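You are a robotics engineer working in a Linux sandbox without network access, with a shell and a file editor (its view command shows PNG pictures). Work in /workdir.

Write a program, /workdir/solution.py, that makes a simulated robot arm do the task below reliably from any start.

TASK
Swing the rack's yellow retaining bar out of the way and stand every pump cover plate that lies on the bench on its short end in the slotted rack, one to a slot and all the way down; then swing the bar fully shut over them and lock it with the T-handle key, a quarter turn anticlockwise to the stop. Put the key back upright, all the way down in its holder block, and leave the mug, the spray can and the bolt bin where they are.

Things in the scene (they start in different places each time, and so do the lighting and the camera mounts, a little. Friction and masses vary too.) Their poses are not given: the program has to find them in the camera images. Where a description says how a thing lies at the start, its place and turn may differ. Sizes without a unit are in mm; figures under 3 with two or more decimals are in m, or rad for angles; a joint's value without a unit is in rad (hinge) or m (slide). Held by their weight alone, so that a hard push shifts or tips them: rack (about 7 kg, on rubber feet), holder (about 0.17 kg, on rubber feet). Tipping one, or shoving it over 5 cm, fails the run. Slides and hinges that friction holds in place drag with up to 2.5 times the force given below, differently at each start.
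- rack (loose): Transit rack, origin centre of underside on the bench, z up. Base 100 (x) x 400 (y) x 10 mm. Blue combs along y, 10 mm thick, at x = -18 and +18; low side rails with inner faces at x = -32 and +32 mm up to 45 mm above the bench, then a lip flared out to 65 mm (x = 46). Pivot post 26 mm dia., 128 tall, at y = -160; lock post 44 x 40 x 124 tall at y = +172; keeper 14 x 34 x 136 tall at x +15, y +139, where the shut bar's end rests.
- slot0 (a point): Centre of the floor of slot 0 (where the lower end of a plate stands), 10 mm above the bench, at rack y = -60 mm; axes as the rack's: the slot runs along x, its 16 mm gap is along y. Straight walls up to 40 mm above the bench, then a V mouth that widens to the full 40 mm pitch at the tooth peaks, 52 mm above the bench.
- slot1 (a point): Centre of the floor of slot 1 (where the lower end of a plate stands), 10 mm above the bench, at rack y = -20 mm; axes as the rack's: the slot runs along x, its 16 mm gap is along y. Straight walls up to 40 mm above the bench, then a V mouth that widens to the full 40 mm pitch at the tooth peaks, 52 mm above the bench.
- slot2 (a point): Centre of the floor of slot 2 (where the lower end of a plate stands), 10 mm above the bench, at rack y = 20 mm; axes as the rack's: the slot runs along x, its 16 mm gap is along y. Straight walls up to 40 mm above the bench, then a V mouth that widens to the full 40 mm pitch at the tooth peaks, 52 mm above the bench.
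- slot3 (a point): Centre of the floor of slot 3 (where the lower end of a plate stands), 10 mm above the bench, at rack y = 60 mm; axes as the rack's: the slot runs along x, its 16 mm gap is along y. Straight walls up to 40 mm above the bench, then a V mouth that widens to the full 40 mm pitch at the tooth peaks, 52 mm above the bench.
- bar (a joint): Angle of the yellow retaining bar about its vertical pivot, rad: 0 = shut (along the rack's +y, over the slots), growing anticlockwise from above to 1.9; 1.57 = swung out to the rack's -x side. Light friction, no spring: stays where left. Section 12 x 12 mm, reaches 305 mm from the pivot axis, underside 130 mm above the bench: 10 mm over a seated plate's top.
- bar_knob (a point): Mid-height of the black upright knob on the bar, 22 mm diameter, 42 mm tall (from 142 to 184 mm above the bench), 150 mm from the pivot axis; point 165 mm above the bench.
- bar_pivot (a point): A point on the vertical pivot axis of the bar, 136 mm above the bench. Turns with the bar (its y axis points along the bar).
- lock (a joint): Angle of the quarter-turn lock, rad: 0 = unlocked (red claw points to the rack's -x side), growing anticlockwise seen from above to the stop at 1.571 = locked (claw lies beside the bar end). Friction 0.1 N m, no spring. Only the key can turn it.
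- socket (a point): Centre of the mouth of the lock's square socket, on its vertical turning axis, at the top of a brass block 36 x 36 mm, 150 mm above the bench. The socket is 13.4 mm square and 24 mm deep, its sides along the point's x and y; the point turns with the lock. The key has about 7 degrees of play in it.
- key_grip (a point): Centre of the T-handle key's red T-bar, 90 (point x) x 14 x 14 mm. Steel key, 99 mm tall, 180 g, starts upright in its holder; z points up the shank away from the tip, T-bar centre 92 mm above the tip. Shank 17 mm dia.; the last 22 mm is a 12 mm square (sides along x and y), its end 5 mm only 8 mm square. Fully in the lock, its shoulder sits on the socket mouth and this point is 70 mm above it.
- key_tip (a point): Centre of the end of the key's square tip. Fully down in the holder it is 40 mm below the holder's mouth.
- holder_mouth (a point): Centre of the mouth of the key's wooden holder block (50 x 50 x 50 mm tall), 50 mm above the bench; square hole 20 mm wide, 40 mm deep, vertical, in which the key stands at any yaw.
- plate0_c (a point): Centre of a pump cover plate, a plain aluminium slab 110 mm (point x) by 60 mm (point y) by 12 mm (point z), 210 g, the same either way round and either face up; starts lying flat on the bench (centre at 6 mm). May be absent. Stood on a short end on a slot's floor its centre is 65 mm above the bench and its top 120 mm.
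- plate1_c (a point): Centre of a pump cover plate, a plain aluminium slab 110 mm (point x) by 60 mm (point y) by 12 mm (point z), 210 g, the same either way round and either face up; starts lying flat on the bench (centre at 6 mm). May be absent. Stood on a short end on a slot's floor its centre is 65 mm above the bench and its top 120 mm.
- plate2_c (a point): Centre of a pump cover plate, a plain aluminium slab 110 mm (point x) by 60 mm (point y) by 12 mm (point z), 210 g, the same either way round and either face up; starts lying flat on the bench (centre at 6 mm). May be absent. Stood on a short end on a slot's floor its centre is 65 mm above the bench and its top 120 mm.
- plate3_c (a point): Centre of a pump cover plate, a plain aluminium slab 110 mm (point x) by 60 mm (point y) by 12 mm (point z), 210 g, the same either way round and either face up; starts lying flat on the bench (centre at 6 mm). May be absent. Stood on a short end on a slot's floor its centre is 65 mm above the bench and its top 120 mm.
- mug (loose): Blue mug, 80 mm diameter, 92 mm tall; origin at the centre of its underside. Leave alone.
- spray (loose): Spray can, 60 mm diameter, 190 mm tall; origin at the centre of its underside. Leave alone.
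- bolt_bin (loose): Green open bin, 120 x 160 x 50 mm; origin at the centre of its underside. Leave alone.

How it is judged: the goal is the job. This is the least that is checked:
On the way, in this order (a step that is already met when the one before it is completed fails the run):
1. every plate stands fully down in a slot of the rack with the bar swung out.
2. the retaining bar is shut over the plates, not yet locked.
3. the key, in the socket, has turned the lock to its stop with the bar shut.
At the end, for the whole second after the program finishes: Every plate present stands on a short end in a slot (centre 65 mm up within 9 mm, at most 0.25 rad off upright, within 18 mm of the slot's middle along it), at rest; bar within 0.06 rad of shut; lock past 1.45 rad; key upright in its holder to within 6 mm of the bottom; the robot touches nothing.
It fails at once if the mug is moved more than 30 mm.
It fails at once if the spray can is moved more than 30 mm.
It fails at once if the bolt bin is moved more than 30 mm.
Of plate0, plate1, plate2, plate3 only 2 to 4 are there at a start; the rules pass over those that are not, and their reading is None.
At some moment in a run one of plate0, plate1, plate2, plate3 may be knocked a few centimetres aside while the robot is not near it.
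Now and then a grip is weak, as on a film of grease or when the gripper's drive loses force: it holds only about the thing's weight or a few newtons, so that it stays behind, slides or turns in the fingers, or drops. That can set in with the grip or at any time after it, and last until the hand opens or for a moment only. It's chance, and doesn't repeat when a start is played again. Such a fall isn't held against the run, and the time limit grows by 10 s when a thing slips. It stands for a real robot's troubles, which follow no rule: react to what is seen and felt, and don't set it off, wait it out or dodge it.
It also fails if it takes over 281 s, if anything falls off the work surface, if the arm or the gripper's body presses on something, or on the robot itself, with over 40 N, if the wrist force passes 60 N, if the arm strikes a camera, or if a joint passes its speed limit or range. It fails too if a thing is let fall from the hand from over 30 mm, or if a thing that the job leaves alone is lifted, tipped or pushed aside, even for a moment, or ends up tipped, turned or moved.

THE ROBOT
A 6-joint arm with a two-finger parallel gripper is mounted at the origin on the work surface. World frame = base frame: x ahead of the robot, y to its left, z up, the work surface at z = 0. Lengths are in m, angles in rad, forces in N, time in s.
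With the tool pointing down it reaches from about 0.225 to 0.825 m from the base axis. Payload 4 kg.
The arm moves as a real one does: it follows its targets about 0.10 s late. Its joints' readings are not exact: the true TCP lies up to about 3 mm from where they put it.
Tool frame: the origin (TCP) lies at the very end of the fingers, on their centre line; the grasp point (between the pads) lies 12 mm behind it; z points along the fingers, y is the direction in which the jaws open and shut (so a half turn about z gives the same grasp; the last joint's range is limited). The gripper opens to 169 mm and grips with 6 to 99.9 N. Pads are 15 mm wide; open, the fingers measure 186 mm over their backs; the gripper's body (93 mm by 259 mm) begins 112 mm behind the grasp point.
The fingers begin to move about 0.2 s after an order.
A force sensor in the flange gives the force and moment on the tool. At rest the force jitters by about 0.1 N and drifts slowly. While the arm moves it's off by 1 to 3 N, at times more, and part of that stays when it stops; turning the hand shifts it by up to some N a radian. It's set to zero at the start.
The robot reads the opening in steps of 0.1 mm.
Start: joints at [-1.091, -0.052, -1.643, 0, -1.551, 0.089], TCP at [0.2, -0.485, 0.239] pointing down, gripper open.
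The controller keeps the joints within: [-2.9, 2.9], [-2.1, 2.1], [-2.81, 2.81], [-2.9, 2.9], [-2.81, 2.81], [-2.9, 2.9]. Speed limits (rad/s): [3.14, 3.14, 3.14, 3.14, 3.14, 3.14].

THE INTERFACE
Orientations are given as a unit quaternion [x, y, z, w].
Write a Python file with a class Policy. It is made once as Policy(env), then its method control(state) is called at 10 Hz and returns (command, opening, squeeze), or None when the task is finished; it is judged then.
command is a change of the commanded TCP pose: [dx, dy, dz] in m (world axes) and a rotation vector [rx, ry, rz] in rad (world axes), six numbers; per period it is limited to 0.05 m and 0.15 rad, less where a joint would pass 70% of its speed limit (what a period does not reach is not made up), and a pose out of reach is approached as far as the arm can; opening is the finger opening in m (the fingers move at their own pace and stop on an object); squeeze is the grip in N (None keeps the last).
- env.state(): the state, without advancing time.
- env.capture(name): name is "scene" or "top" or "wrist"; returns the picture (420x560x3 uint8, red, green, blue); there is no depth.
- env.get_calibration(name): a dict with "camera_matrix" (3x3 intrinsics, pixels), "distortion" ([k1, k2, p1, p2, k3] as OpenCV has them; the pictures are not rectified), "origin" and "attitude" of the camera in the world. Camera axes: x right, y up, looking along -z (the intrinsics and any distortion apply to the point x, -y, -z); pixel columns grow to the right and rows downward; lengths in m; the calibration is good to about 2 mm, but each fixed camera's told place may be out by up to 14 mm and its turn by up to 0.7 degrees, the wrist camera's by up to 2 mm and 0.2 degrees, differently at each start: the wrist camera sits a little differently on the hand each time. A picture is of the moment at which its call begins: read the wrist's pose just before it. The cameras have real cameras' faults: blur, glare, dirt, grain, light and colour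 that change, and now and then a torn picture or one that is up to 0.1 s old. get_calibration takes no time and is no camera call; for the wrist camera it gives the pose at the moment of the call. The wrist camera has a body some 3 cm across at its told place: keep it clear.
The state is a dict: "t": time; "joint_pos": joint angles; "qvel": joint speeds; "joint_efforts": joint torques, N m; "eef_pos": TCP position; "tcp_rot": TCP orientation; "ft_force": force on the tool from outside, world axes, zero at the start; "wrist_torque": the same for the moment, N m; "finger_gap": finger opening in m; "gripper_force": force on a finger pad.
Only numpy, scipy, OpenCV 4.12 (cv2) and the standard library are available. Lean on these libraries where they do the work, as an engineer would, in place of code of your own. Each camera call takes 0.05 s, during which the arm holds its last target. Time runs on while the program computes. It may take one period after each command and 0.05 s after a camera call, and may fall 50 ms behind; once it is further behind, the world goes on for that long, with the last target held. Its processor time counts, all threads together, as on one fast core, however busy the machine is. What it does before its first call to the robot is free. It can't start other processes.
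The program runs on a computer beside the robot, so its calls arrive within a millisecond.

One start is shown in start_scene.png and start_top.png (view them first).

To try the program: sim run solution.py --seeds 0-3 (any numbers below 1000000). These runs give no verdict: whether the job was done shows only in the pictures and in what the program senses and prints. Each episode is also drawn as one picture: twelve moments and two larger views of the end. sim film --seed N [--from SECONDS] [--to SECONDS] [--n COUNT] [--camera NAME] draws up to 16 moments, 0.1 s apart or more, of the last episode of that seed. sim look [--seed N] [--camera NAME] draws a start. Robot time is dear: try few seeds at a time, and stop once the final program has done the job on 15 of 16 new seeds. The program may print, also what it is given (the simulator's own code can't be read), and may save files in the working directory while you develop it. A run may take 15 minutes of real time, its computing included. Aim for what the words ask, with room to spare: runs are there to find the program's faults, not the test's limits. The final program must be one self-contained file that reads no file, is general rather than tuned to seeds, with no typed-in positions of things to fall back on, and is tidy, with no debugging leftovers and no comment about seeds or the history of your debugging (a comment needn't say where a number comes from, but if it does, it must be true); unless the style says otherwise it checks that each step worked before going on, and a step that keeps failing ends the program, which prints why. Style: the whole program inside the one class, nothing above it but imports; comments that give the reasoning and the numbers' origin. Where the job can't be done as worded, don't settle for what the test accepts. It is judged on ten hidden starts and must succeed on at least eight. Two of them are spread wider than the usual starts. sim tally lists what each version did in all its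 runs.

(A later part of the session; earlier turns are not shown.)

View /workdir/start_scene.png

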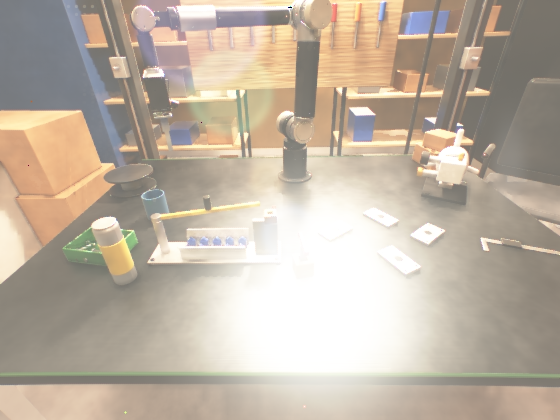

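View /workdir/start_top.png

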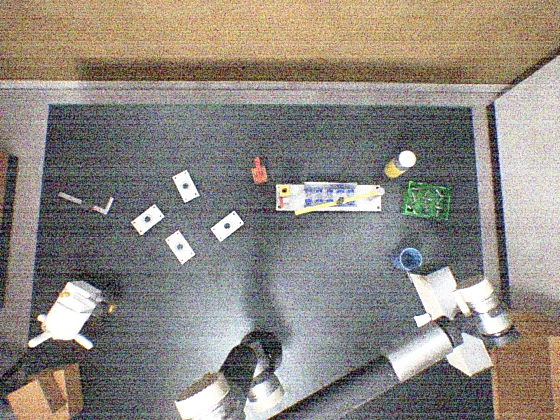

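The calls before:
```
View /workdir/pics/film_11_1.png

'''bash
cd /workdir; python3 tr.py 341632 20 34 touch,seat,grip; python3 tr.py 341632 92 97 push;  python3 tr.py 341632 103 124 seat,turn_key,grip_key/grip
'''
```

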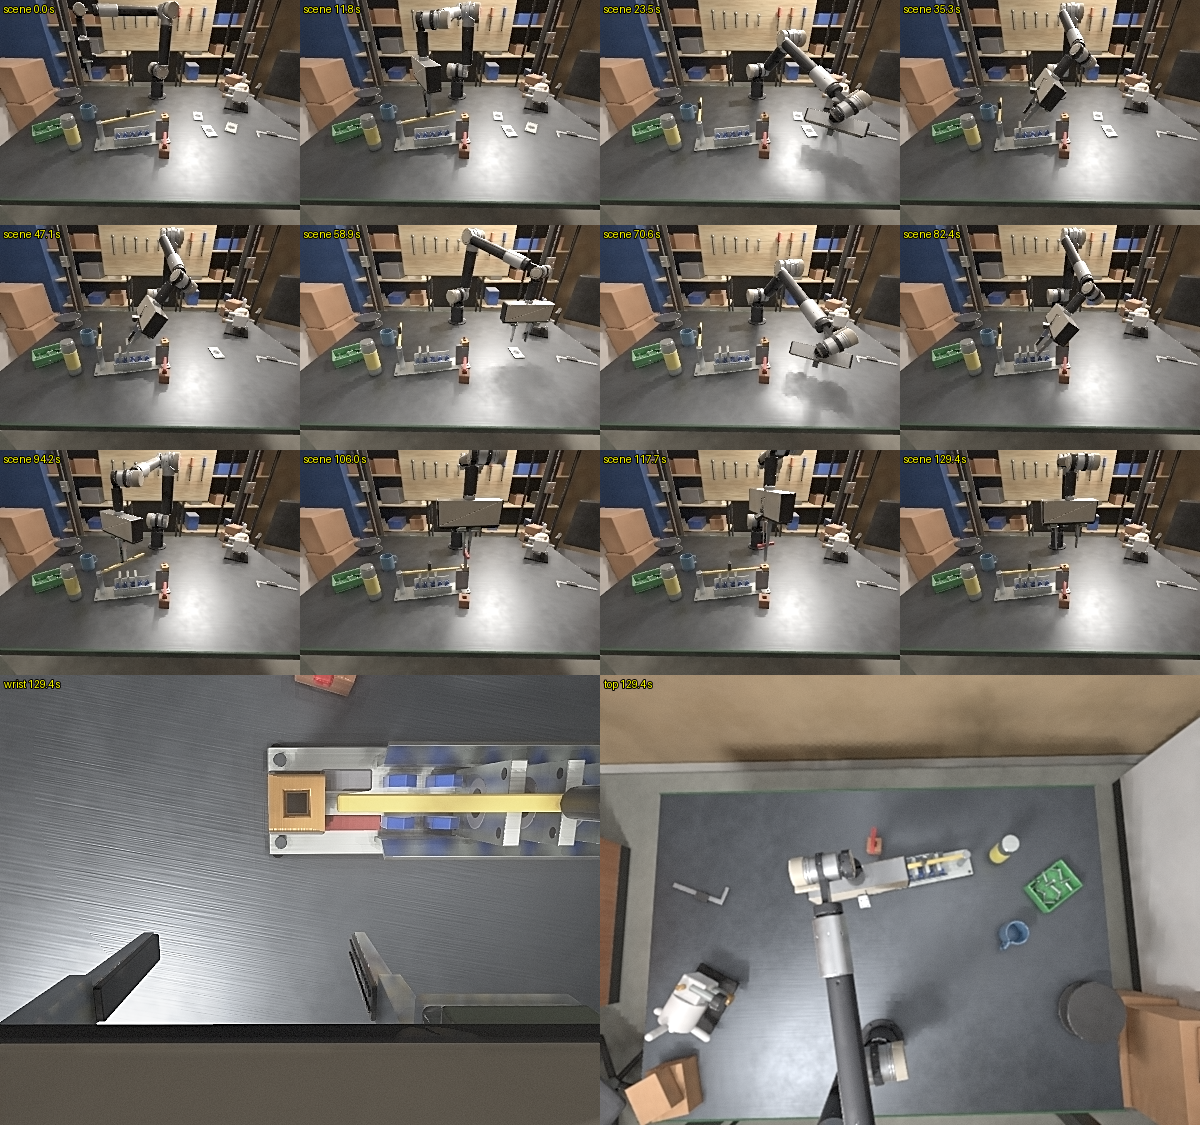

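```text
21.1 [514.3 430.1  12.6] [ 0.7  0.1 -1.6] [148.3  52.0] F [-2.2  1.8  1.6] Tz 0.01 gap 80.0 gf 0 touch_down/rest_force/wait
21.2 [513.0 430.6  11.4] [ 1.9 -0.4 -0.4] [148.3  52.0] F [-2.0  2.1  1.5] Tz -0.00 gap 80.0 gf 0 touch_down/rest_force/wait
21.3 [513.1 430.6  11.2] [ 1.9 -0.3 -0.2] [148.3  52.0] F [-1.7  1.9  1.9] Tz 0.01 gap 80.0 gf 0 touch_down/rest_force/wait
21.4 [513.1 430.6  11.2] [ 1.8 -0.3 -1.0] [148.3  52.0] F [-1.9  1.9  1.8] Tz -0.00 gap 80.0 gf 0 handle_a_plate/pick_tilted/touch_down
21.5 [513.2 430.6  11.2] [ 1.7 -0.4 -1.8] [148.3  52.0] F [-2.0  1.9  1.7] Tz -0.00 gap 80.0 gf 0 handle_a_plate/pick_tilted/touch_down
21.6 [513.4 430.7  11.0] [ 1.6 -0.5 -2.4] [148.3  52.0] F [-1.8  1.9  2.0] Tz 0.01 gap 80.0 gf 0 handle_a_plate/pick_tilted/touch_down
21.7 [513.6 430.6  10.8] [ 1.3 -0.4 -3.0] [148.3  52.0] F [-2.1  2.1  2.0] Tz 0.00 gap 80.0 gf 0 handle_a_plate/pick_tilted/touch_down
21.8 [513.9 430.6  10.6] [ 1.0 -0.4 -3.6] [148.3  52.0] F [-1.8  2.3  2.1] Tz 0.00 gap 80.0 gf 0 handle_a_plate/pick_tilted/touch_down
21.9 [514.0 430.6   9.7] [ 1.0 -0.4 -3.5] [148.3  52.0] F [-2.4  1.9  2.0] Tz -0.00 gap 80.0 gf 0 handle_a_plate/pick_tilted/touch_down
22.0 [513.8 430.5   8.4] [ 1.2 -0.3 -3.0] [148.3  52.0] F [-2.5  1.9  1.9] Tz 0.02 gap 80.0 gf 0 handle_a_plate/pick_tilted/touch_down
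22.1 [513.6 430.4   7.0] [ 1.4 -0.2 -2.4] [148.3  52.0] F [-2.2  2.2  2.0] Tz 0.00 gap 80.0 gf 0 handle_a_plate/pick_tilted/touch_down
22.2 [513.5 430.4   6.2] [ 1.5 -0.2 -2.4] [148.3  52.0] F [-1.2  2.5  5.3] Tz -0.12 gap 80.0 gf 2 handle_a_plate/pick_tilted/touch_down
22.3 [513.5 430.4   6.0] [ 1.4 -0.1  0.8] [148.3  52.0] F [-1.4  2.5  8.2] Tz -0.14 gap 80.0 gf 3 handle_a_plate/pick_tilted/touch_down
22.4 [513.5 430.4   6.0] [ 1.4 -0.2  0.8] [148.3  52.0] F [-1.8  2.4  8.4] Tz -0.03 gap 80.0 gf 3 grip/wait_for_fingers/wait
22.5 [513.6 430.4   6.1] [ 1.4 -0.2  0.8] [148.3  52.0] F [-2.0  2.4  8.4] Tz -0.02 gap 80.0 gf 3 grip/wait_for_fingers/wait
22.6 [513.5 430.4   6.0] [ 1.4 -0.2  0.8] [148.3  52.0] F [-1.9  2.4  8.5] Tz -0.03 gap 80.0 gf 3 grip/wait_for_fingers/wait
22.7 [513.5 430.3   6.1] [ 1.5 -0.1  0.7] [148.3  52.0] F [-2.3  1.8  7.8] Tz 0.02 gap 64.5 gf 3 grip/wait_for_fingers/wait
22.8 [513.5 430.3   6.1] [ 1.5 -0.1  0.7] [148.3  52.0] F [-2.1  2.2  7.3] Tz -0.00 gap 59.1 gf 80 grip/wait_for_fingers/wait
30.0 [ 627.0 -211.7  145.9] [ 1.5  0.0 -1.7] [100.2 -37.8] F [-3.4  7.0 -4.8] Tz 0.07 gap 59.1 gf 80 seat/rest_force/wait
30.1 [ 626.9 -211.8  144.6] [ 1.6  0.1 -0.4] [100.2 -37.8] F [-3.8  6.8 -4.6] Tz 0.06 gap 59.1 gf 80 seat/rest_force/wait
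30.2 [ 627.0 -211.8  144.5] [ 1.5  0.1 -0.3] [100.2 -37.8] F [-3.8  6.7 -4.3] Tz 0.06 gap 59.1 gf 80 seat/rest_force/wait
30.3 [ 627.0 -211.8  144.4] [ 1.5  0.1 -2.3] [100.2 -37.8] F [-3.6  6.6 -4.2] Tz 0.05 gap 59.1 gf 80 handle_a_plate/stand_in_slot/seat
30.4 [ 627.1 -211.8  144.1] [ 1.4  0.1 -2.8] [100.2 -37.8] F [-3.6  7.1 -4.0] Tz 0.06 gap 59.1 gf 80 handle_a_plate/stand_in_slot/seat
30.5 [ 627.0 -211.8  142.4] [ 1.5  0.1 -2.8] [100.2 -37.8] F [-3.2  7.2 -5.0] Tz 0.06 gap 59.1 gf 80 handle_a_plate/stand_in_slot/seat
30.6 [ 627.0 -211.8  141.1] [ 1.5  0.1 -2.8] [100.2 -37.8] F [-3.3  6.9 -4.4] Tz 0.05 gap 59.1 gf 80 handle_a_plate/stand_in_slot/seat
30.7 [ 627.0 -211.7  139.7] [ 1.5  0.0 -2.8] [100.2 -37.8] F [-3.6  7.1 -4.5] Tz 0.05 gap 59.1 gf 80 handle_a_plate/stand_in_slot/seat
30.8 [ 627.0 -211.7  138.3] [ 1.5  0.0 -2.8] [100.2 -37.8] F [-3.6  6.8 -4.1] Tz 0.05 gap 59.1 gf 80 handle_a_plate/stand_in_slot/seat
30.9 [ 627.0 -211.7  136.8] [ 1.5  0.0 -2.8] [100.2 -37.8] F [-3.4  6.9 -4.2] Tz 0.06 gap 59.1 gf 80 handle_a_plate/stand_in_slot/seat
31.0 [ 627.0 -211.8  135.4] [ 1.5  0.1 -2.8] [100.2 -37.8] F [-3.2  6.4 -4.4] Tz 0.05 gap 59.1 gf 80 handle_a_plate/stand_in_slot/seat
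31.1 [ 626.9 -211.8  134.0] [ 1.6  0.1 -2.8] [100.2 -37.8] F [-3.3  6.9 -4.5] Tz 0.07 gap 59.1 gf 80 handle_a_plate/stand_in_slot/seat
31.2 [ 626.9 -211.8  132.6] [ 1.6  0.1 -2.8] [100.2 -37.8] F [-3.4  6.9 -4.6] Tz 0.05 gap 59.1 gf 80 handle_a_plate/stand_in_slot/seat
31.3 [ 627.0 -211.8  131.2] [ 1.5  0.1 -2.8] [100.2 -37.8] F [-3.5  6.6 -4.3] Tz 0.07 gap 59.1 gf 80 handle_a_plate/stand_in_slot/seat
31.4 [ 627.0 -211.8  129.7] [ 1.5  0.1 -2.8] [100.2 -37.8] F [-3.6  6.7 -4.3] Tz 0.05 gap 59.1 gf 80 handle_a_plate/stand_in_slot/seat
31.5 [ 627.1 -211.7  128.4] [ 1.5  0.0 -2.8] [100.2 -37.8] F [-3.8  6.9 -4.3] Tz 0.07 gap 59.1 gf 80 handle_a_plate/stand_in_slot/seat
31.6 [ 627.0 -211.6  126.9] [ 1.5 -0.1 -2.8] [100.2 -37.8] F [-3.8  7.2 -4.4] Tz 0.07 gap 59.1 gf 80 handle_a_plate/stand_in_slot/seat
31.7 [ 627.0 -211.6  125.5] [ 1.5 -0.1 -2.8] [100.2 -37.8] F [-4.0  7.1 -4.6] Tz 0.06 gap 59.1 gf 80 handle_a_plate/stand_in_slot/seat
31.8 [ 627.0 -211.6  124.0] [ 1.5 -0.1 -2.8] [100.2 -37.8] F [-3.9  7.2 -4.3] Tz 0.06 gap 59.1 gf 80 handle_a_plate/stand_in_slot/seat
31.9 [ 627.0 -211.7  122.6] [ 1.5 -0.0 -2.8] [100.2 -37.8] F [-3.8  7.5 -4.5] Tz 0.07 gap 59.1 gf 80 handle_a_plate/stand_in_slot/seat
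32.0 [ 627.0 -211.7  121.1] [ 1.5  0.0 -2.8] [100.2 -37.8] F [-3.9  7.4 -4.4] Tz 0.07 gap 59.1 gf 80 handle_a_plate/stand_in_slot/seat
32.1 [ 627.0 -211.7  119.7] [ 1.5  0.0 -2.8] [100.2 -37.8] F [-3.8  7.5 -4.4] Tz 0.05 gap 59.1 gf 80 handle_a_plate/stand_in_slot/seat
32.2 [ 627.0 -211.7  118.3] [ 1.5  0.0 -2.8] [100.2 -37.8] F [-3.8  7.3 -4.3] Tz 0.06 gap 59.1 gf 80 handle_a_plate/stand_in_slot/seat
32.3 [ 627.0 -211.7  116.9] [ 1.5  0.0 -2.8] [100.2 -37.8] F [-3.6  7.2 -4.1] Tz 0.06 gap 59.1 gf 80 handle_a_plate/stand_in_slot/seat
32.4 [ 627.0 -211.8  115.5] [ 1.5  0.0 -2.8] [100.2 -37.8] F [-3.6  7.5 -4.4] Tz 0.06 gap 59.1 gf 80 handle_a_plate/stand_in_slot/seat
32.5 [ 627.0 -211.7  114.0] [ 1.5  0.0 -2.8] [100.2 -37.8] F [-4.0  7.8 -4.2] Tz 0.07 gap 59.1 gf 80 handle_a_plate/stand_in_slot/seat
32.6 [ 627.0 -211.8  112.6] [ 1.5  0.0 -2.8] [100.2 -37.8] F [-4.0  7.4 -4.6] Tz 0.07 gap 59.1 gf 80 handle_a_plate/stand_in_slot/seat
32.7 [ 627.0 -211.7  111.2] [ 1.5  0.0 -2.8] [100.2 -37.8] F [-4.0  7.3 -4.2] Tz 0.07 gap 59.1 gf 80 handle_a_plate/stand_in_slot/seat
32.8 [ 627.0 -211.7  109.8] [ 1.5  0.0 -2.8] [100.2 -37.8] F [-4.0  7.6 -4.1] Tz 0.07 gap 59.1 gf 80 handle_a_plate/stand_in_slot/seat
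32.9 [ 627.0 -211.7  108.4] [ 1.5  0.0 -2.8] [100.2 -37.8] F [-3.7  7.6 -4.0] Tz 0.08 gap 59.1 gf 80 handle_a_plate/stand_in_slot/seat
33.0 [ 627.0 -211.8  106.9] [ 1.5  0.1 -2.8] [100.2 -37.8] F [-4.0  7.7 -3.9] Tz 0.07 gap 59.1 gf 80 handle_a_plate/stand_in_slot/seat
33.1 [ 627.0 -211.8  105.5] [ 1.5  0.1 -2.8] [100.2 -37.8] F [-4.0  7.2 -4.3] Tz 0.09 gap 59.1 gf 80 handle_a_plate/stand_in_slot/seat
33.2 [ 627.0 -211.7  104.1] [ 1.5  0.0 -2.8] [100.2 -37.8] F [-3.8  7.5 -4.1] Tz 0.08 gap 59.1 gf 80 handle_a_plate/stand_in_slot/seat
33.3 [ 627.0 -211.7  102.7] [ 1.5  0.0 -2.8] [100.2 -37.8] F [-3.7  7.5 -3.9] Tz 0.08 gap 59.1 gf 80 handle_a_plate/stand_in_slot/seat
33.4 [ 627.0 -211.7  101.3] [ 1.5  0.0 -1.3] [100.2 -37.8] F [-3.7  7.3 -4.4] Tz 0.07 gap 59.1 gf 80 handle_a_plate/stand_in_slot/seat
33.5 [ 626.9 -211.7  100.2] [ 1.6  0.0 -1.3] [100.2 -37.8] F [-4.0  7.6 -4.6] Tz 0.08 gap 59.1 gf 80 handle_a_plate/stand_in_slot/seat
33.6 [ 627.0 -211.8   99.9] [ 1.6  0.1 -1.3] [100.2 -37.8] F [-4.2  7.8 -4.1] Tz 0.06 gap 59.1 gf 80 handle_a_plate/stand_in_slot/seat
33.7 [ 627.0 -211.8   99.3] [ 1.5  0.1 -1.3] [100.2 -37.8] F [-4.1  8.0 -3.2] Tz 0.04 gap 59.1 gf 80 handle_a_plate/stand_in_slot/seat
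33.8 [ 627.1 -211.9   99.3] [ 1.4  0.2 -1.3] [100.2 -37.8] F [-4.7  8.3 -1.5] Tz -0.05 gap 59.1 gf 80 handle_a_plate/stand_in_slot/seat
33.9 [ 627.2 -212.0   99.2] [1.5 0.1 0.0] [100.2 -37.8] F [-5.2  8.5 -0.2] Tz -0.09 gap 59.1 gf 80 handle_a_plate/stand_in_slot/seat
92.7 [ 499.3 -346.7  155.2] [ 0.9  3.0 -0.2] [13.3  0.0] F [1.1 4.4 0.8] Tz 0.09 gap 21.6 gf 12 push_bar_shut/move/follow
92.8 [ 499.1 -346.5  155.1] [ 0.1  8.8 -0.1] [11.0  0.0] F [1.3 3.5 5.4] Tz 0.20 gap 21.6 gf 12 push_bar_shut/move/follow
92.9 [ 498.3 -343.2  155.0] [-0.2 14.3 -0.0] [7.6 0.0] F [1.0 3.2 5.5] Tz 0.20 gap 21.6 gf 12 push_bar_shut/move/follow
93.0 [ 496.9 -336.8  155.0] [ 0.1 19.8 -0.0] [3.0 0.0] F [0.9 3.5 5.4] Tz 0.19 gap 21.6 gf 12 push_bar_shut/move/follow
93.1 [ 495.4 -327.4  155.0] [ 1.4 22.3 -0.0] [-1.6  0.0] F [0.9 2.9 6.2] Tz 0.18 gap 21.6 gf 12 push_bar_shut/move/follow
93.2 [ 494.4 -315.8  155.0] [ 3.2 22.5  0.0] [-6.1  0.0] F [1.7 2.6 4.9] Tz 0.14 gap 21.6 gf 12 push_bar_shut/move/follow
93.3 [ 494.3 -303.9  155.0] [ 5.0 22.4  0.0] [-10.7   0.0] F [0.5 1.9 4.5] Tz 0.14 gap 21.6 gf 12 push_bar_shut/move/follow
93.4 [ 495.2 -292.0  155.0] [ 6.9 22.1  0.0] [-15.3   0.0] F [1.0 2.5 4.9] Tz 0.13 gap 21.6 gf 12 push_bar_shut/move/follow
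93.5 [ 497.0 -280.2  155.0] [ 8.7 21.6  0.0] [-19.9   0.0] F [0.2 1.5 4.7] Tz 0.14 gap 21.6 gf 12 push_bar_shut/move/follow
93.6 [ 499.7 -268.7  155.0] [10.4 21.2  0.0] [-24.4   0.0] F [-0.7  1.9  5.5] Tz 0.15 gap 21.6 gf 12 push_bar_shut/move/follow
93.7 [ 503.3 -257.4  155.0] [12.1 20.5  0.0] [-29.0   0.0] F [-2.3  2.8  6.6] Tz 0.15 gap 21.6 gf 12 push_bar_shut/move/follow
93.8 [ 507.8 -246.5  155.0] [13.8 19.8  0.0] [-33.6   0.0] F [-2.4  2.6  6.3] Tz 0.12 gap 21.6 gf 12 push_bar_shut/move/follow
93.9 [ 513.1 -235.9  155.0] [15.5 18.8  0.0] [-38.1   0.0] F [0.4 2.0 5.2] Tz 0.14 gap 21.6 gf 12 push_bar_shut/move/follow
94.0 [ 519.1 -225.8  154.9] [17.2 17.8  0.1] [-42.7   0.0] F [0.5 0.6 6.7] Tz 0.15 gap 21.6 gf 12 push_bar_shut/move/follow
94.1 [ 526.1 -216.2  155.0] [18.6 16.6  0.0] [-47.3   0.0] F [0.3 0.6 6.0] Tz 0.12 gap 21.6 gf 12 push_bar_shut/move/follow
94.2 [ 533.9 -207.1  155.0] [19.9 15.1  0.0] [-51.8   0.0] F [-0.6  1.3  6.8] Tz 0.10 gap 21.6 gf 12 push_bar_shut/move/follow
94.3 [ 542.7 -198.3  155.0] [20.7 13.3 -0.0] [-56.4   0.0] F [0.2 0.7 6.4] Tz 0.02 gap 21.6 gf 12 push_bar_shut/move/follow
94.4 [ 551.9 -190.5  155.1] [21.7 11.7 -0.1] [-61.0   0.0] F [-1.3  0.6  6.5] Tz 0.01 gap 21.6 gf 12 push_bar_shut/move/follow
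94.5 [ 561.6 -183.4  155.1] [22.6 10.0 -0.1] [-65.5   0.0] F [-1.5  0.5  7.5] Tz 0.01 gap 21.6 gf 12 push_bar_shut/move/follow
94.6 [ 571.9 -177.2  155.1] [23.4  8.3 -0.1] [-70.1   0.0] F [-2.3  0.6  6.6] Tz 0.00 gap 21.6 gf 12 push_bar_shut/move/follow
94.7 [ 582.6 -171.8  155.1] [21.1  6.0 -0.1] [-73.5   0.0] F [-1.6  1.6  6.1] Tz -0.02 gap 21.6 gf 12 push_bar_shut/move/follow
94.8 [ 593.0 -167.5  155.2] [16.3  3.5 -0.2] [-75.8   0.0] F [-0.8  0.8  6.4] Tz -0.01 gap 21.6 gf 12 push_bar_shut/move/follow
94.9 [ 601.3 -164.7  155.2] [10.9  1.6 -0.2] [-77.0   0.0] F [-0.5  0.3  6.9] Tz -0.01 gap 21.6 gf 12 push_bar_shut/move/follow
95.0 [ 607.0 -163.1  155.2] [ 5.2  0.0 -0.2] [-77.0   0.0] F [-0.8 -0.1  6.6] Tz -0.02 gap 21.6 gf 12 push_bar_shut/rest_force/wait
95.1 [ 609.6 -162.5  155.2] [ 2.6 -0.7 -0.2] [-77.0   0.0] F [-0.6  0.2  6.9] Tz -0.04 gap 21.6 gf 12 push_bar_shut/rest_force/wait
95.2 [ 609.9 -162.4  155.2] [ 2.3 -0.7 -0.2] [-77.0   0.0] F [-1.2  0.0  6.7] Tz 0.00 gap 21.6 gf 12 push_bar_shut/rest_force/wait
95.3 [ 609.9 -162.4  155.2] [ 2.3 -0.7 -0.2] [-77.0   0.0] F [-1.1 -0.1  6.7] Tz -0.01 gap 21.6 gf 12 swing_bar/push_bar_shut
95.4 [ 609.9 -162.4  155.2] [ 3.2 -0.5 -0.2] [-77.3   0.0] F [-1.3  0.0  6.5] Tz -0.01 gap 21.6 gf 12 swing_bar/push_bar_shut
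95.5 [ 609.9 -162.4  155.2] [ 4.1 -0.3 -0.2] [-77.7   0.0] F [-1.2 -0.3  6.2] Tz -0.02 gap 21.6 gf 12 swing_bar/push_bar_shut
95.6 [ 610.2 -162.3  155.3] [ 4.6 -0.2 -0.3] [-78.0   0.0] F [-1.5 -0.1  6.3] Tz 0.01 gap 21.6 gf 12 swing_bar/push_bar_shut
95.7 [ 611.1 -162.1  155.2] [ 4.6 -0.2 -0.2] [-78.3   0.0] F [-1.4 -0.1  6.0] Tz -0.02 gap 21.6 gf 12 swing_bar/push_bar_shut
95.8 [ 612.0 -161.9  155.2] [ 4.6 -0.2 -0.2] [-78.7   0.0] F [-1.9 -0.1  6.0] Tz -0.02 gap 21.6 gf 12 swing_bar/push_bar_shut
95.9 [ 612.9 -161.7  155.2] [ 4.6 -0.3 -0.2] [-79.0   0.0] F [-1.5 -0.2  6.3] Tz 0.00 gap 21.6 gf 12 swing_bar/push_bar_shut
96.0 [ 613.8 -161.5  155.2] [ 4.6 -0.3 -0.2] [-79.4   0.0] F [-1.6 -0.2  6.3] Tz -0.02 gap 21.6 gf 12 swing_bar/push_bar_shut
96.1 [ 614.7 -161.4  155.2] [ 4.6 -0.3 -0.2] [-79.7   0.0] F [-1.5 -0.2  6.1] Tz -0.01 gap 21.6 gf 12 swing_bar/push_bar_shut
96.2 [ 615.6 -161.2  155.3] [ 4.6 -0.3 -0.3] [-80.1   0.0] F [-1.9 -0.1  6.3] Tz -0.00 gap 21.6 gf 12 swing_bar/push_bar_shut
96.3 [ 616.4 -161.0  155.2] [ 4.6 -0.4 -0.2] [-80.4   0.0] F [-1.9 -0.4  6.3] Tz -0.01 gap 21.6 gf 12 swing_bar/push_bar_shut
96.4 [ 617.3 -160.8  155.3] [ 4.6 -0.4 -0.3] [-80.8   0.0] F [-2.3  0.3  6.3] Tz -0.03 gap 21.6 gf 12 swing_bar/push_bar_shut
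96.5 [ 618.2 -160.7  155.3] [ 4.6 -0.4 -0.3] [-81.1   0.0] F [-1.4 -0.3  5.5] Tz -0.01 gap 21.6 gf 12 swing_bar/push_bar_shut
96.6 [ 618.3 -160.7  155.2] [ 5.4 -0.2 -0.2] [-81.4   0.0] F [-4.2  0.3  7.5] Tz 0.07 gap 21.6 gf 12 swing_bar/push_bar_shut
103.6 [715.1  11.1  99.9] [ 1.5  0.6 -2.4] [-4.8  0.0] F [1.4 3.3 0.2] Tz 0.07 gap 40.0 gf 0 grip/wait_for_fingers/wait
103.7 [715.1  11.3  98.0] [ 1.5  0.4 -0.5] [-4.8  0.0] F [1.2 3.4 0.4] Tz 0.06 gap 40.0 gf 0 grip/wait_for_fingers/wait
103.8 [715.2  11.4  97.8] [ 1.4  0.3 -0.3] [-4.8  0.0] F [1.5 3.0 0.8] Tz 0.07 gap 40.0 gf 0 grip/wait_for_fingers/wait
103.9 [715.2  11.5  97.8] [ 1.4  0.2 -0.3] [-4.8  0.0] F [1.4 3.2 0.7] Tz 0.06 gap 24.3 gf 0 grip/wait_for_fingers/wait
104.0 [715.2  11.7  97.8] [ 1.4  0.1 -0.3] [-4.8  0.0] F [1.4 3.1 0.5] Tz 0.06 gap 13.8 gf 20 grip/wait_for_fingers/wait
106.8 [585.4  18.6 244.3] [ 1.4 -0.5 -1.8] [13.0  0.0] F [ 0.5  4.3 -1.3] Tz 0.07 gap 13.2 gf 80 seat/rest_force/wait
106.9 [585.4  18.3 243.0] [ 1.4 -0.2 -0.5] [13.0  0.0] F [ 0.6  4.7 -1.4] Tz 0.08 gap 13.2 gf 80 seat/rest_force/wait
107.0 [585.4  18.1 242.9] [ 1.4  0.0 -0.4] [13.0  0.0] F [ 0.9  4.7 -1.0] Tz 0.07 gap 13.2 gf 80 seat/rest_force/wait
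107.1 [585.4  18.1 242.8] [ 1.4  0.1 -2.3] [13.0  0.0] F [ 0.6  4.6 -1.1] Tz 0.08 gap 13.2 gf 80 lock_bar/seat
107.2 [585.4  18.0 242.4] [ 1.4  0.1 -2.8] [13.0  0.0] F [ 1.1  4.8 -0.8] Tz 0.08 gap 13.2 gf 80 lock_bar/seat
107.3 [585.3  18.0 240.9] [ 1.5  0.1 -2.8] [13.0  0.0] F [ 1.1  4.2 -1.1] Tz 0.08 gap 13.2 gf 80 lock_bar/seat
107.4 [585.3  18.0 239.7] [ 1.5  0.1 -2.8] [13.0  0.0] F [ 1.1  4.5 -1.3] Tz 0.07 gap 13.2 gf 80 lock_bar/seat
107.5 [585.3  18.0 238.3] [ 1.5  0.1 -2.8] [13.0  0.0] F [ 1.2  4.4 -1.6] Tz 0.06 gap 13.2 gf 80 lock_bar/seat
107.6 [585.2  18.0 237.1] [ 1.5  0.1 -2.8] [13.0  0.0] F [ 1.3  4.2 -1.2] Tz 0.07 gap 13.2 gf 80 lock_bar/seat
107.7 [585.2  18.0 235.8] [ 1.6  0.1 -2.8] [13.0  0.0] F [ 1.5  4.1 -1.3] Tz 0.08 gap 13.2 gf 80 lock_bar/seat
107.8 [585.2  18.0 234.6] [ 1.5  0.1 -2.8] [13.0  0.0] F [ 1.1  4.0 -0.9] Tz 0.08 gap 13.2 gf 80 lock_bar/seat
107.9 [585.2  18.0 233.2] [ 1.5  0.1 -2.8] [13.0  0.0] F [ 1.1  4.2 -0.8] Tz 0.07 gap 13.2 gf 80 lock_bar/seat
108.0 [585.2  18.0 231.9] [ 1.5  0.1 -2.8] [13.0  0.0] F [ 1.5  4.2 -1.0] Tz 0.08 gap 13.2 gf 80 lock_bar/seat
108.1 [585.3  18.0 230.5] [ 1.5  0.1 -2.8] [13.0  0.0] F [ 1.2  4.3 -0.8] Tz 0.08 gap 13.2 gf 80 lock_bar/seat
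108.2 [585.2  18.0 229.0] [ 1.6  0.1 -2.8] [13.0  0.0] F [ 1.1  4.2 -1.1] Tz 0.07 gap 13.2 gf 80 lock_bar/seat
108.3 [585.2  18.0 227.6] [ 1.5  0.1 -2.8] [13.0  0.0] F [ 1.2  4.9 -0.8] Tz 0.07 gap 13.2 gf 80 lock_bar/seat
108.4 [585.2  18.0 226.1] [ 1.5  0.1 -2.8] [13.0  0.0] F [ 1.2  4.5 -1.0] Tz 0.08 gap 13.2 gf 80 lock_bar/seat
108.5 [585.2  18.0 224.7] [ 1.5  0.1 -2.8] [13.0  0.0] F [ 0.8  4.7 -1.0] Tz 0.08 gap 13.2 gf 80 lock_bar/seat
108.6 [585.2  18.0 223.2] [ 1.6  0.1 -2.8] [13.0  0.0] F [ 1.1  4.5 -0.9] Tz 0.08 gap 13.2 gf 80 lock_bar/seat
108.7 [585.2  18.0 221.7] [ 1.6  0.1 -2.8] [13.0  0.0] F [ 1.1  4.4 -0.9] Tz 0.08 gap 13.2 gf 80 lock_bar/seat
108.8 [585.2  18.0 220.3] [ 1.5  0.1 -2.8] [13.0  0.0] F [ 1.5  4.4 -1.3] Tz 0.08 gap 13.2 gf 80 lock_bar/seat
108.9 [585.2  18.0 218.8] [ 1.5  0.1 -1.3] [13.0  0.0] F [ 1.3  4.4 -1.3] Tz 0.08 gap 13.2 gf 80 lock_bar/seat
109.0 [585.2  18.0 217.7] [ 1.6  0.1 -1.3] [13.0  0.0] F [ 1.2  4.5 -1.1] Tz 0.08 gap 13.2 gf 80 lock_bar/seat
109.1 [585.3  18.0 217.4] [ 1.5  0.1 -1.3] [13.0  0.0] F [ 1.4  4.5 -0.8] Tz 0.07 gap 13.2 gf 80 lock_bar/seat
109.2 [585.2  18.0 216.6] [ 1.5  0.1 -1.3] [13.0  0.0] F [ 1.3  4.5 -1.2] Tz 0.08 gap 13.2 gf 80 lock_bar/seat
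109.3 [585.3  18.0 216.1] [ 1.5  0.1 -1.3] [13.0  0.0] F [ 1.2  4.3 -0.9] Tz 0.07 gap 13.2 gf 80 lock_bar/seat
109.4 [585.2  18.0 215.4] [ 1.5  0.1 -1.3] [13.0  0.0] F [ 1.2  4.6 -1.2] Tz 0.08 gap 13.2 gf 80 lock_bar/seat
109.5 [585.3  18.0 215.0] [ 1.5  0.1 -1.3] [13.0  0.0] F [1.0 4.6 1.6] Tz 0.07 gap 13.2 gf 80 lock_bar/seat
109.6 [585.3  18.0 215.0] [ 1.5  0.1 -1.3] [13.0  0.0] F [1.2 4.7 4.3] Tz 0.06 gap 13.2 gf 80 lock_bar/seat
109.7 [585.3  17.9 214.9] [ 1.4  0.1 -0.0] [13.0  0.0] F [1.4 4.9 6.3] Tz 0.08 gap 13.2 gf 80 lock_bar/seat
109.8 [585.3  17.9 214.9] [ 1.4  0.1 -0.0] [13.0  0.0] F [1.1 5.1 6.3] Tz 0.07 gap 13.2 gf 80 lock_bar/turn_key/wait
109.9 [585.3  17.9 214.9] [ 1.4  0.1 -0.0] [13.0  0.0] F [1.4 4.9 6.3] Tz 0.07 gap 13.2 gf 80 lock_bar/turn_key/wait
110.0 [585.3  17.9 214.9] [ 1.4  0.1 -0.0] [16.5  0.0] F [1.3 5.0 6.5] Tz 0.07 gap 13.2 gf 80 lock_bar/turn_key
110.1 [585.3  17.9 214.9] [ 1.4  0.1 -0.0] [19.9  0.0] F [1.0 5.0 6.4] Tz 0.06 gap 13.2 gf 80 lock_bar/turn_key
110.2 [585.3  17.8 214.9] [ 1.4  0.2 -0.0] [23.3  0.0] F [1.0 4.7 6.4] Tz 0.05 gap 13.2 gf 80 lock_bar/turn_key
110.3 [585.6  17.8 214.9] [ 1.1  0.2 -0.0] [26.8  0.0] F [0.7 4.8 6.7] Tz 0.06 gap 13.2 gf 80 lock_bar/turn_key
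110.4 [585.7  17.8 214.9] [ 0.9  0.2 -0.0] [30.2  0.0] F [0.7 5.2 6.2] Tz -0.03 gap 13.2 gf 80 lock_bar/turn_key
110.5 [585.8  17.8 214.9] [ 0.9  0.2 -0.0] [33.6  0.0] F [0.7 5.3 6.3] Tz -0.14 gap 13.2 gf 80 lock_bar/turn_key
110.6 [585.9  17.8 214.9] [ 0.8  0.2 -0.0] [37.1  0.0] F [1.0 5.5 5.6] Tz -0.15 gap 13.2 gf 80 lock_bar/turn_key
110.7 [585.9  17.8 214.9] [ 0.8  0.2 -0.0] [40.5  0.0] F [0.1 5.8 6.3] Tz -0.14 gap 13.2 gf 80 lock_bar/turn_key
110.8 [586.0  17.7 214.9] [ 0.7  0.2 -0.0] [44.0  0.0] F [0.0 6.0 6.2] Tz -0.15 gap 13.2 gf 80 lock_bar/turn_key
110.9 [586.0  17.7 214.9] [ 0.7  0.3 -0.0] [47.4  0.0] F [0.1 5.8 7.2] Tz -0.14 gap 13.2 gf 80 lock_bar/turn_key
111.0 [586.1  17.7 214.9] [ 0.6  0.3 -0.0] [50.8  0.0] F [-0.1  5.6  6.7] Tz -0.14 gap 13.2 gf 80 lock_bar/turn_key
111.1 [586.1  17.7 214.9] [ 0.6  0.3 -0.0] [54.3  0.0] F [-0.0  5.8  6.4] Tz -0.14 gap 13.2 gf 80 lock_bar/turn_key
111.2 [586.2  17.7 214.9] [ 0.5  0.3 -0.0] [57.7  0.0] F [-0.2  6.4  6.6] Tz -0.15 gap 13.2 gf 80 lock_bar/turn_key
111.3 [586.2  17.7 214.9] [ 0.5  0.3 -0.0] [61.2  0.0] F [-0.5  6.4  5.7] Tz -0.15 gap 13.2 gf 80 lock_bar/turn_key
111.4 [586.3  17.7 214.9] [ 0.4  0.3 -0.0] [64.6  0.0] F [-0.9  6.3  6.0] Tz -0.14 gap 13.2 gf 80 lock_bar/turn_key
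111.5 [586.3  17.7 214.9] [ 0.4  0.3 -0.0] [68.0  0.0] F [-0.9  6.4  6.0] Tz -0.15 gap 13.2 gf 80 lock_bar/turn_key
111.6 [586.3  17.7 214.9] [ 0.4  0.3 -0.0] [71.5  0.0] F [-1.0  6.4  6.2] Tz -0.15 gap 13.2 gf 80 lock_bar/turn_key
111.7 [586.4  17.7 214.9] [ 0.3  0.3 -0.0] [74.9  0.0] F [-1.3  6.8  6.2] Tz -0.15 gap 13.2 gf 80 lock_bar/turn_key
111.8 [586.4  17.6 214.9] [ 0.3  0.3 -0.0] [78.3  0.0] F [-1.6  6.8  6.2] Tz -0.13 gap 13.2 gf 80 lock_bar/turn_key
111.9 [586.4  17.6 214.9] [ 0.3  0.3 -0.0] [81.8  0.0] F [-1.2  6.6  6.8] Tz -0.16 gap 13.2 gf 80 lock_bar/turn_key
112.0 [586.5  17.7 214.9] [ 0.2  0.3 -0.0] [85.2  0.0] F [-1.9  6.9  6.6] Tz -0.14 gap 13.2 gf 80 lock_bar/turn_key
112.1 [586.5  17.7 214.9] [ 0.2  0.3 -0.0] [88.7  0.0] F [-1.6  7.2  5.9] Tz -0.15 gap 13.2 gf 80 lock_bar/turn_key
112.2 [586.6  17.6 214.9] [ 0.1  0.4 -0.0] [92.1  0.0] F [-1.4  6.9  5.8] Tz -0.16 gap 13.2 gf 80 lock_bar/turn_key
112.3 [586.6  17.6 214.9] [ 0.1  0.4 -0.0] [95.5  0.0] F [-2.0  7.0  5.9] Tz -0.17 gap 13.2 gf 80 lock_bar/turn_key
112.4 [586.6  17.6 214.9] [ 0.1  0.4 -0.1] [99.0  0.0] F [-2.1  7.6  5.4] Tz -0.14 gap 13.2 gf 80 lock_bar/turn_key
112.5 [586.7  17.7 214.9] [ 0.0  0.3 -0.0] [99.7  0.0] F [-2.3  7.3  5.2] Tz -0.17 gap 13.2 gf 80 lock_bar/turn_key
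112.6 [586.7  17.7 214.9] [ 0.0  0.3 -0.0] [100.3   0.0] F [-2.0  7.0  6.0] Tz -0.14 gap 13.2 gf 80 lock_bar/turn_key
112.7 [586.7  17.7 214.9] [-0.0  0.3 -0.1] [101.0   0.0] F [-2.3  7.1  5.7] Tz -0.14 gap 13.2 gf 80 lock_bar/turn_key
112.8 [586.7  17.7 214.9] [-0.0  0.3 -0.1] [101.7   0.0] F [-2.6  6.9  5.7] Tz -0.15 gap 13.2 gf 80 lock_bar/turn_key
112.9 [586.7  17.7 214.9] [-0.0  0.3 -0.0] [102.4   0.0] F [-2.4  7.1  5.5] Tz -0.15 gap 13.2 gf 80 lock_bar/turn_key
113.0 [586.7  17.7 214.9] [-0.0  0.3 -0.1] [103.1   0.0] F [-2.9  7.3  5.3] Tz -0.14 gap 13.2 gf 80 lock_bar/turn_key
113.1 [586.7  17.7 214.9] [-0.0  0.3 -0.0] [103.8   0.0] F [-2.8  7.6  5.5] Tz -0.16 gap 13.2 gf 80 lock_bar/turn_key
113.2 [586.7  17.7 214.9] [-0.0  0.3 -0.1] [104.5   0.0] F [-2.7  7.1  5.4] Tz -0.16 gap 13.2 gf 80 lock_bar/turn_key
113.3 [586.7  17.7 214.9] [-0.0  0.2 -0.1] [105.2   0.0] F [-2.5  7.2  5.4] Tz -0.14 gap 13.2 gf 80 lock_bar/turn_key
113.4 [586.7  17.7 214.9] [-0.0  0.3 -0.0] [105.8   0.0] F [-2.7  7.1  5.3] Tz -0.15 gap 13.2 gf 80 lock_bar/turn_key
113.5 [586.7  17.7 214.9] [-0.1  0.2 -0.1] [106.5   0.0] F [-2.7  7.1  5.5] Tz -0.14 gap 13.2 gf 80 lock_bar/turn_key
113.6 [586.7  17.7 214.9] [-0.1  0.2 -0.0] [107.2   0.0] F [-2.9  7.0  5.3] Tz -0.16 gap 13.2 gf 80 lock_bar/turn_key
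113.7 [586.8  17.7 214.9] [-0.1  0.2 -0.0] [107.9   0.0] F [-2.7  7.0  5.7] Tz -0.16 gap 13.2 gf 80 lock_bar/turn_key
113.8 [586.7  17.8 214.9] [-0.1  0.2 -0.0] [108.6   0.0] F [-2.9  6.9  5.6] Tz -0.15 gap 13.2 gf 80 lock_bar/turn_key
113.9 [586.8  17.8 214.9] [-0.1  0.2 -0.0] [109.3   0.0] F [-2.9  7.1  5.6] Tz -0.16 gap 13.2 gf 80 lock_bar/turn_key
114.0 [586.8  17.8 214.9] [-0.1  0.2 -0.1] [110.0   0.0] F [-2.8  7.0  5.8] Tz -0.15 gap 13.2 gf 80 lock_bar/turn_key
114.1 [586.8  17.8 214.9] [-0.1  0.2 -0.0] [110.7   0.0] F [-3.0  7.0  6.1] Tz -0.15 gap 13.2 gf 80 lock_bar/turn_key
114.2 [586.8  17.8 214.9] [-0.1  0.2 -0.0] [111.3   0.0] F [-2.9  7.0  5.8] Tz -0.16 gap 13.2 gf 80 lock_bar/turn_key
114.3 [586.8  17.8 214.9] [-0.1  0.2 -0.1] [112.0   0.0] F [-2.8  6.8  5.8] Tz -0.16 gap 13.2 gf 80 lock_bar/turn_key
114.4 [586.8  17.8 214.9] [-0.1  0.2 -0.0] [112.7   0.0] F [-2.9  7.0  6.0] Tz -0.15 gap 13.2 gf 80 lock_bar/turn_key
114.5 [586.8  17.8 214.9] [-0.1  0.2 -0.1] [113.4   0.0] F [-3.1  6.8  5.6] Tz -0.16 gap 13.2 gf 80 lock_bar/turn_key
114.6 [586.8  17.8 214.9] [-0.1  0.2 -0.1] [114.1   0.0] F [-3.3  6.9  5.5] Tz -0.17 gap 13.2 gf 80 lock_bar/turn_key
114.7 [586.8  17.8 214.9] [-0.1  0.2 -0.1] [114.8   0.0] F [-3.5  7.0  5.7] Tz -0.19 gap 13.2 gf 80 lock_bar/turn_key
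114.8 [586.8  17.8 214.9] [-0.1  0.2 -0.0] [115.5   0.0] F [-3.3  6.8  5.4] Tz -0.23 gap 13.2 gf 80 lock_bar/turn_key
114.9 [586.8  17.8 214.9] [-0.1  0.2 -0.0] [116.2   0.0] F [-3.2  6.7  5.6] Tz -0.26 gap 13.2 gf 80 lock_bar/turn_key
115.0 [586.8  17.8 214.9] [-0.1  0.2 -0.0] [116.8   0.0] F [-3.3  6.6  5.8] Tz -0.30 gap 13.2 gf 80 lock_bar/turn_key
115.1 [586.8  17.8 214.9] [-0.1  0.2 -0.0] [117.5   0.0] F [-3.0  7.1  5.6] Tz -0.34 gap 13.2 gf 80 lock_bar/turn_key
115.2 [586.8  17.8 214.9] [-0.1  0.2 -0.0] [118.2   0.0] F [-3.3  6.9  5.8] Tz -0.38 gap 13.2 gf 80 lock_bar/turn_key
115.3 [586.8  17.8 214.9] [-0.1  0.2 -0.0] [118.9   0.0] F [-3.0  6.6  6.2] Tz -0.40 gap 13.2 gf 80 lock_bar/turn_key
115.4 [586.8  17.8 214.9] [-0.1  0.2 -0.0] [119.6   0.0] F [-3.2  6.7  6.4] Tz -0.39 gap 13.2 gf 80 lock_bar/turn_key
115.5 [586.8  17.8 214.9] [-0.1  0.2 -0.0] [120.3   0.0] F [-3.2  6.5  6.2] Tz -0.45 gap 13.2 gf 80 lock_bar/turn_key
115.6 [586.8  17.8 214.9] [-0.1  0.2 -0.0] [121.0   0.0] F [-3.2  6.6  6.1] Tz -0.49 gap 13.2 gf 81 lock_bar/turn_key
115.7 [586.8  17.8 214.9] [-0.1  0.2 -0.0] [121.7   0.0] F [-3.2  6.8  6.1] Tz -0.52 gap 13.2 gf 81 lock_bar/turn_key
115.8 [586.8  17.8 214.9] [-0.1  0.2 -0.0] [122.3   0.0] F [-3.0  6.6  6.2] Tz -0.53 gap 13.2 gf 81 lock_bar/turn_key
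115.9 [586.8  17.8 214.9] [-0.1  0.2 -0.0] [123.0   0.0] F [-3.3  6.8  6.2] Tz -0.55 gap 13.2 gf 81 lock_bar/turn_key
116.0 [586.8  17.8 214.9] [-0.1  0.2 -0.0] [123.7   0.0] F [-3.0  6.6  6.6] Tz -0.57 gap 13.2 gf 81 lock_bar/turn_key
116.1 [586.8  17.8 214.9] [-0.1  0.2 -0.0] [124.4   0.0] F [-3.5  6.8  6.0] Tz -0.56 gap 13.2 gf 81 lock_bar/turn_key
116.2 [586.8  17.8 214.9] [-0.1  0.2 -0.0] [123.4   0.0] F [-3.4  7.2  6.1] Tz -0.56 gap 13.2 gf 81 turn_key/move/follow
116.3 [586.8  17.8 214.9] [-0.1  0.2 -0.0] [121.3   0.0] F [-3.1  6.7  6.2] Tz -0.53 gap 13.2 gf 81 turn_key/move/follow
116.4 [586.8  17.8 214.9] [-0.1  0.2 -0.0] [119.3   0.0] F [-3.5  6.4  6.0] Tz -0.31 gap 13.2 gf 80 turn_key/move/follow
116.5 [586.8  17.8 214.9] [-0.1  0.2 -0.0] [117.3   0.0] F [-3.5  6.5  6.1] Tz -0.21 gap 13.2 gf 80 turn_key/move/follow
116.6 [586.8  17.8 214.9] [-0.1  0.2 -0.0] [116.2   0.0] F [-3.2  6.6  5.8] Tz -0.18 gap 13.2 gf 80 turn_key/move/follow
120.5 [713.5  11.5 144.2] [ 1.7  0.1 -1.7] [-4.8  0.0] F [ 1.2  3.3 -1.4] Tz 0.06 gap 13.2 gf 80 seat/rest_force/wait
120.6 [713.5  11.7 142.8] [ 1.6  0.0 -0.3] [-4.8  0.0] F [ 1.5  3.3 -1.8] Tz 0.07 gap 13.2 gf 80 seat/rest_force/wait
120.7 [713.6  11.7 142.7] [ 1.5 -0.0 -0.2] [-4.8  0.0] F [ 1.5  3.3 -1.2] Tz 0.06 gap 13.2 gf 80 seat/rest_force/wait
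120.8 [713.7  11.7 142.7] [ 1.5  0.0 -2.2] [-4.8  0.0] F [ 1.5  3.4 -1.4] Tz 0.06 gap 13.2 gf 80 lock_bar/seat
120.9 [713.8  11.6 142.3] [ 1.4  0.0 -2.7] [-4.8  0.0] F [ 1.4  3.5 -0.9] Tz 0.07 gap 13.2 gf 80 lock_bar/seat
121.0 [713.6  11.6 140.8] [ 1.5  0.0 -2.7] [-4.8  0.0] F [ 1.5  3.5 -1.5] Tz 0.06 gap 13.2 gf 80 lock_bar/seat
121.1 [713.6  11.6 139.6] [ 1.5  0.0 -2.7] [-4.8  0.0] F [ 1.7  3.9 -0.8] Tz 0.07 gap 13.2 gf 80 lock_bar/seat
121.2 [713.6  11.6 138.2] [ 1.5  0.0 -2.7] [-4.8  0.0] F [ 1.6  3.3 -0.6] Tz 0.08 gap 13.2 gf 80 lock_bar/seat
121.3 [713.6  11.6 136.9] [ 1.5  0.0 -2.7] [-4.8  0.0] F [ 1.8  3.4 -0.9] Tz 0.07 gap 13.2 gf 80 lock_bar/seat
121.4 [713.6  11.6 135.5] [ 1.6  0.0 -2.7] [-4.8  0.0] F [ 1.7  3.5 -1.2] Tz 0.06 gap 13.2 gf 80 lock_bar/seat
121.5 [713.6  11.6 134.1] [ 1.6  0.0 -2.7] [-4.8  0.0] F [ 1.2  3.8 -1.0] Tz 0.07 gap 13.2 gf 80 lock_bar/seat
121.6 [713.6  11.6 132.8] [ 1.5  0.0 -2.7] [-4.8  0.0] F [ 1.4  3.6 -1.1] Tz 0.07 gap 13.2 gf 80 lock_bar/seat
121.7 [713.6  11.6 131.4] [ 1.6  0.0 -2.7] [-4.8  0.0] F [ 1.6  3.9 -0.9] Tz 0.07 gap 13.2 gf 80 lock_bar/seat
121.8 [713.6  11.6 130.1] [ 1.5  0.0 -2.7] [-4.8  0.0] F [ 1.5  3.5 -1.1] Tz 0.06 gap 13.2 gf 80 lock_bar/seat
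121.9 [713.6  11.6 128.7] [ 1.5  0.0 -2.7] [-4.8  0.0] F [ 1.5  3.4 -1.1] Tz 0.07 gap 13.2 gf 80 lock_bar/seat
122.0 [713.6  11.6 127.3] [ 1.5  0.0 -2.7] [-4.8  0.0] F [ 1.7  3.4 -1.2] Tz 0.06 gap 13.2 gf 80 lock_bar/seat
122.1 [713.6  11.6 126.0] [ 1.6  0.0 -2.7] [-4.8  0.0] F [ 1.4  3.3 -1.1] Tz 0.06 gap 13.2 gf 80 lock_bar/seat
122.2 [713.6  11.6 124.6] [ 1.6  0.0 -2.7] [-4.8  0.0] F [ 1.4  3.1 -0.9] Tz 0.06 gap 13.2 gf 80 lock_bar/seat
122.3 [713.6  11.6 123.2] [ 1.5  0.0 -2.7] [-4.8  0.0] F [ 1.5  2.9 -1.3] Tz 0.06 gap 13.2 gf 80 lock_bar/seat
122.4 [713.6  11.6 121.9] [ 1.5  0.0 -2.7] [-4.8  0.0] F [ 1.4  3.0 -1.1] Tz 0.05 gap 13.2 gf 80 lock_bar/seat
122.5 [713.6  11.6 120.5] [ 1.5  0.0 -2.7] [-4.8  0.0] F [ 1.2  3.3 -1.1] Tz 0.07 gap 13.2 gf 80 lock_bar/seat
122.6 [713.6  11.6 119.2] [ 1.5  0.0 -2.7] [-4.8  0.0] F [ 1.6  3.5 -0.8] Tz 0.07 gap 13.2 gf 80 lock_bar/seat
122.7 [713.6  11.6 117.8] [ 1.5  0.0 -2.7] [-4.8  0.0] F [ 1.7  3.8 -1.1] Tz 0.06 gap 13.2 gf 80 lock_bar/seat
122.8 [713.6  11.6 116.5] [ 1.6  0.0 -2.7] [-4.8  0.0] F [ 1.6  3.6 -0.8] Tz 0.08 gap 13.2 gf 80 lock_bar/seat
122.9 [713.6  11.6 115.1] [ 1.5  0.0 -2.7] [-4.8  0.0] F [ 1.6  3.3 -0.7] Tz 0.06 gap 13.2 gf 80 lock_bar/seat
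123.0 [713.6  11.6 113.8] [ 1.5  0.0 -2.7] [-4.8  0.0] F [ 1.6  3.2 -0.6] Tz 0.07 gap 13.2 gf 80 lock_bar/seat
123.1 [713.6  11.6 112.4] [ 1.6  0.0 -2.7] [-4.8  0.0] F [ 1.5  3.7 -0.8] Tz 0.06 gap 13.2 gf 80 lock_bar/seat
123.2 [713.6  11.6 111.0] [ 1.6  0.0 -2.7] [-4.8  0.0] F [ 1.3  3.3 -0.6] Tz 0.07 gap 13.2 gf 80 lock_bar/seat
123.3 [713.6  11.6 109.7] [ 1.5  0.0 -2.7] [-4.8  0.0] F [ 1.5  3.4 -1.0] Tz 0.05 gap 13.2 gf 80 lock_bar/seat
123.4 [713.6  11.6 108.3] [ 1.5  0.0 -2.7] [-4.8  0.0] F [ 1.3  3.7 -1.0] Tz 0.06 gap 13.2 gf 80 lock_bar/seat
123.5 [713.6  11.6 107.0] [ 1.6  0.0 -2.7] [-4.8  0.0] F [ 1.5  3.3 -1.2] Tz 0.06 gap 13.2 gf 80 lock_bar/seat
123.6 [713.6  11.6 105.6] [ 1.5  0.0 -2.7] [-4.8  0.0] F [ 1.7  3.3 -1.1] Tz 0.05 gap 13.2 gf 80 lock_bar/seat
123.7 [713.6  11.6 104.3] [ 1.5  0.0 -2.7] [-4.8  0.0] F [ 1.7  3.0 -1.0] Tz 0.06 gap 13.2 gf 80 lock_bar/seat
123.8 [713.6  11.6 102.9] [ 1.5  0.0 -2.7] [-4.8  0.0] F [ 1.7  3.5 -1.3] Tz 0.07 gap 13.2 gf 80 lock_bar/seat
123.9 [713.6  11.6 101.5] [ 1.5  0.0 -1.2] [-4.8  0.0] F [ 1.7  3.6 -1.1] Tz 0.05 gap 13.2 gf 80 lock_bar/seat
```

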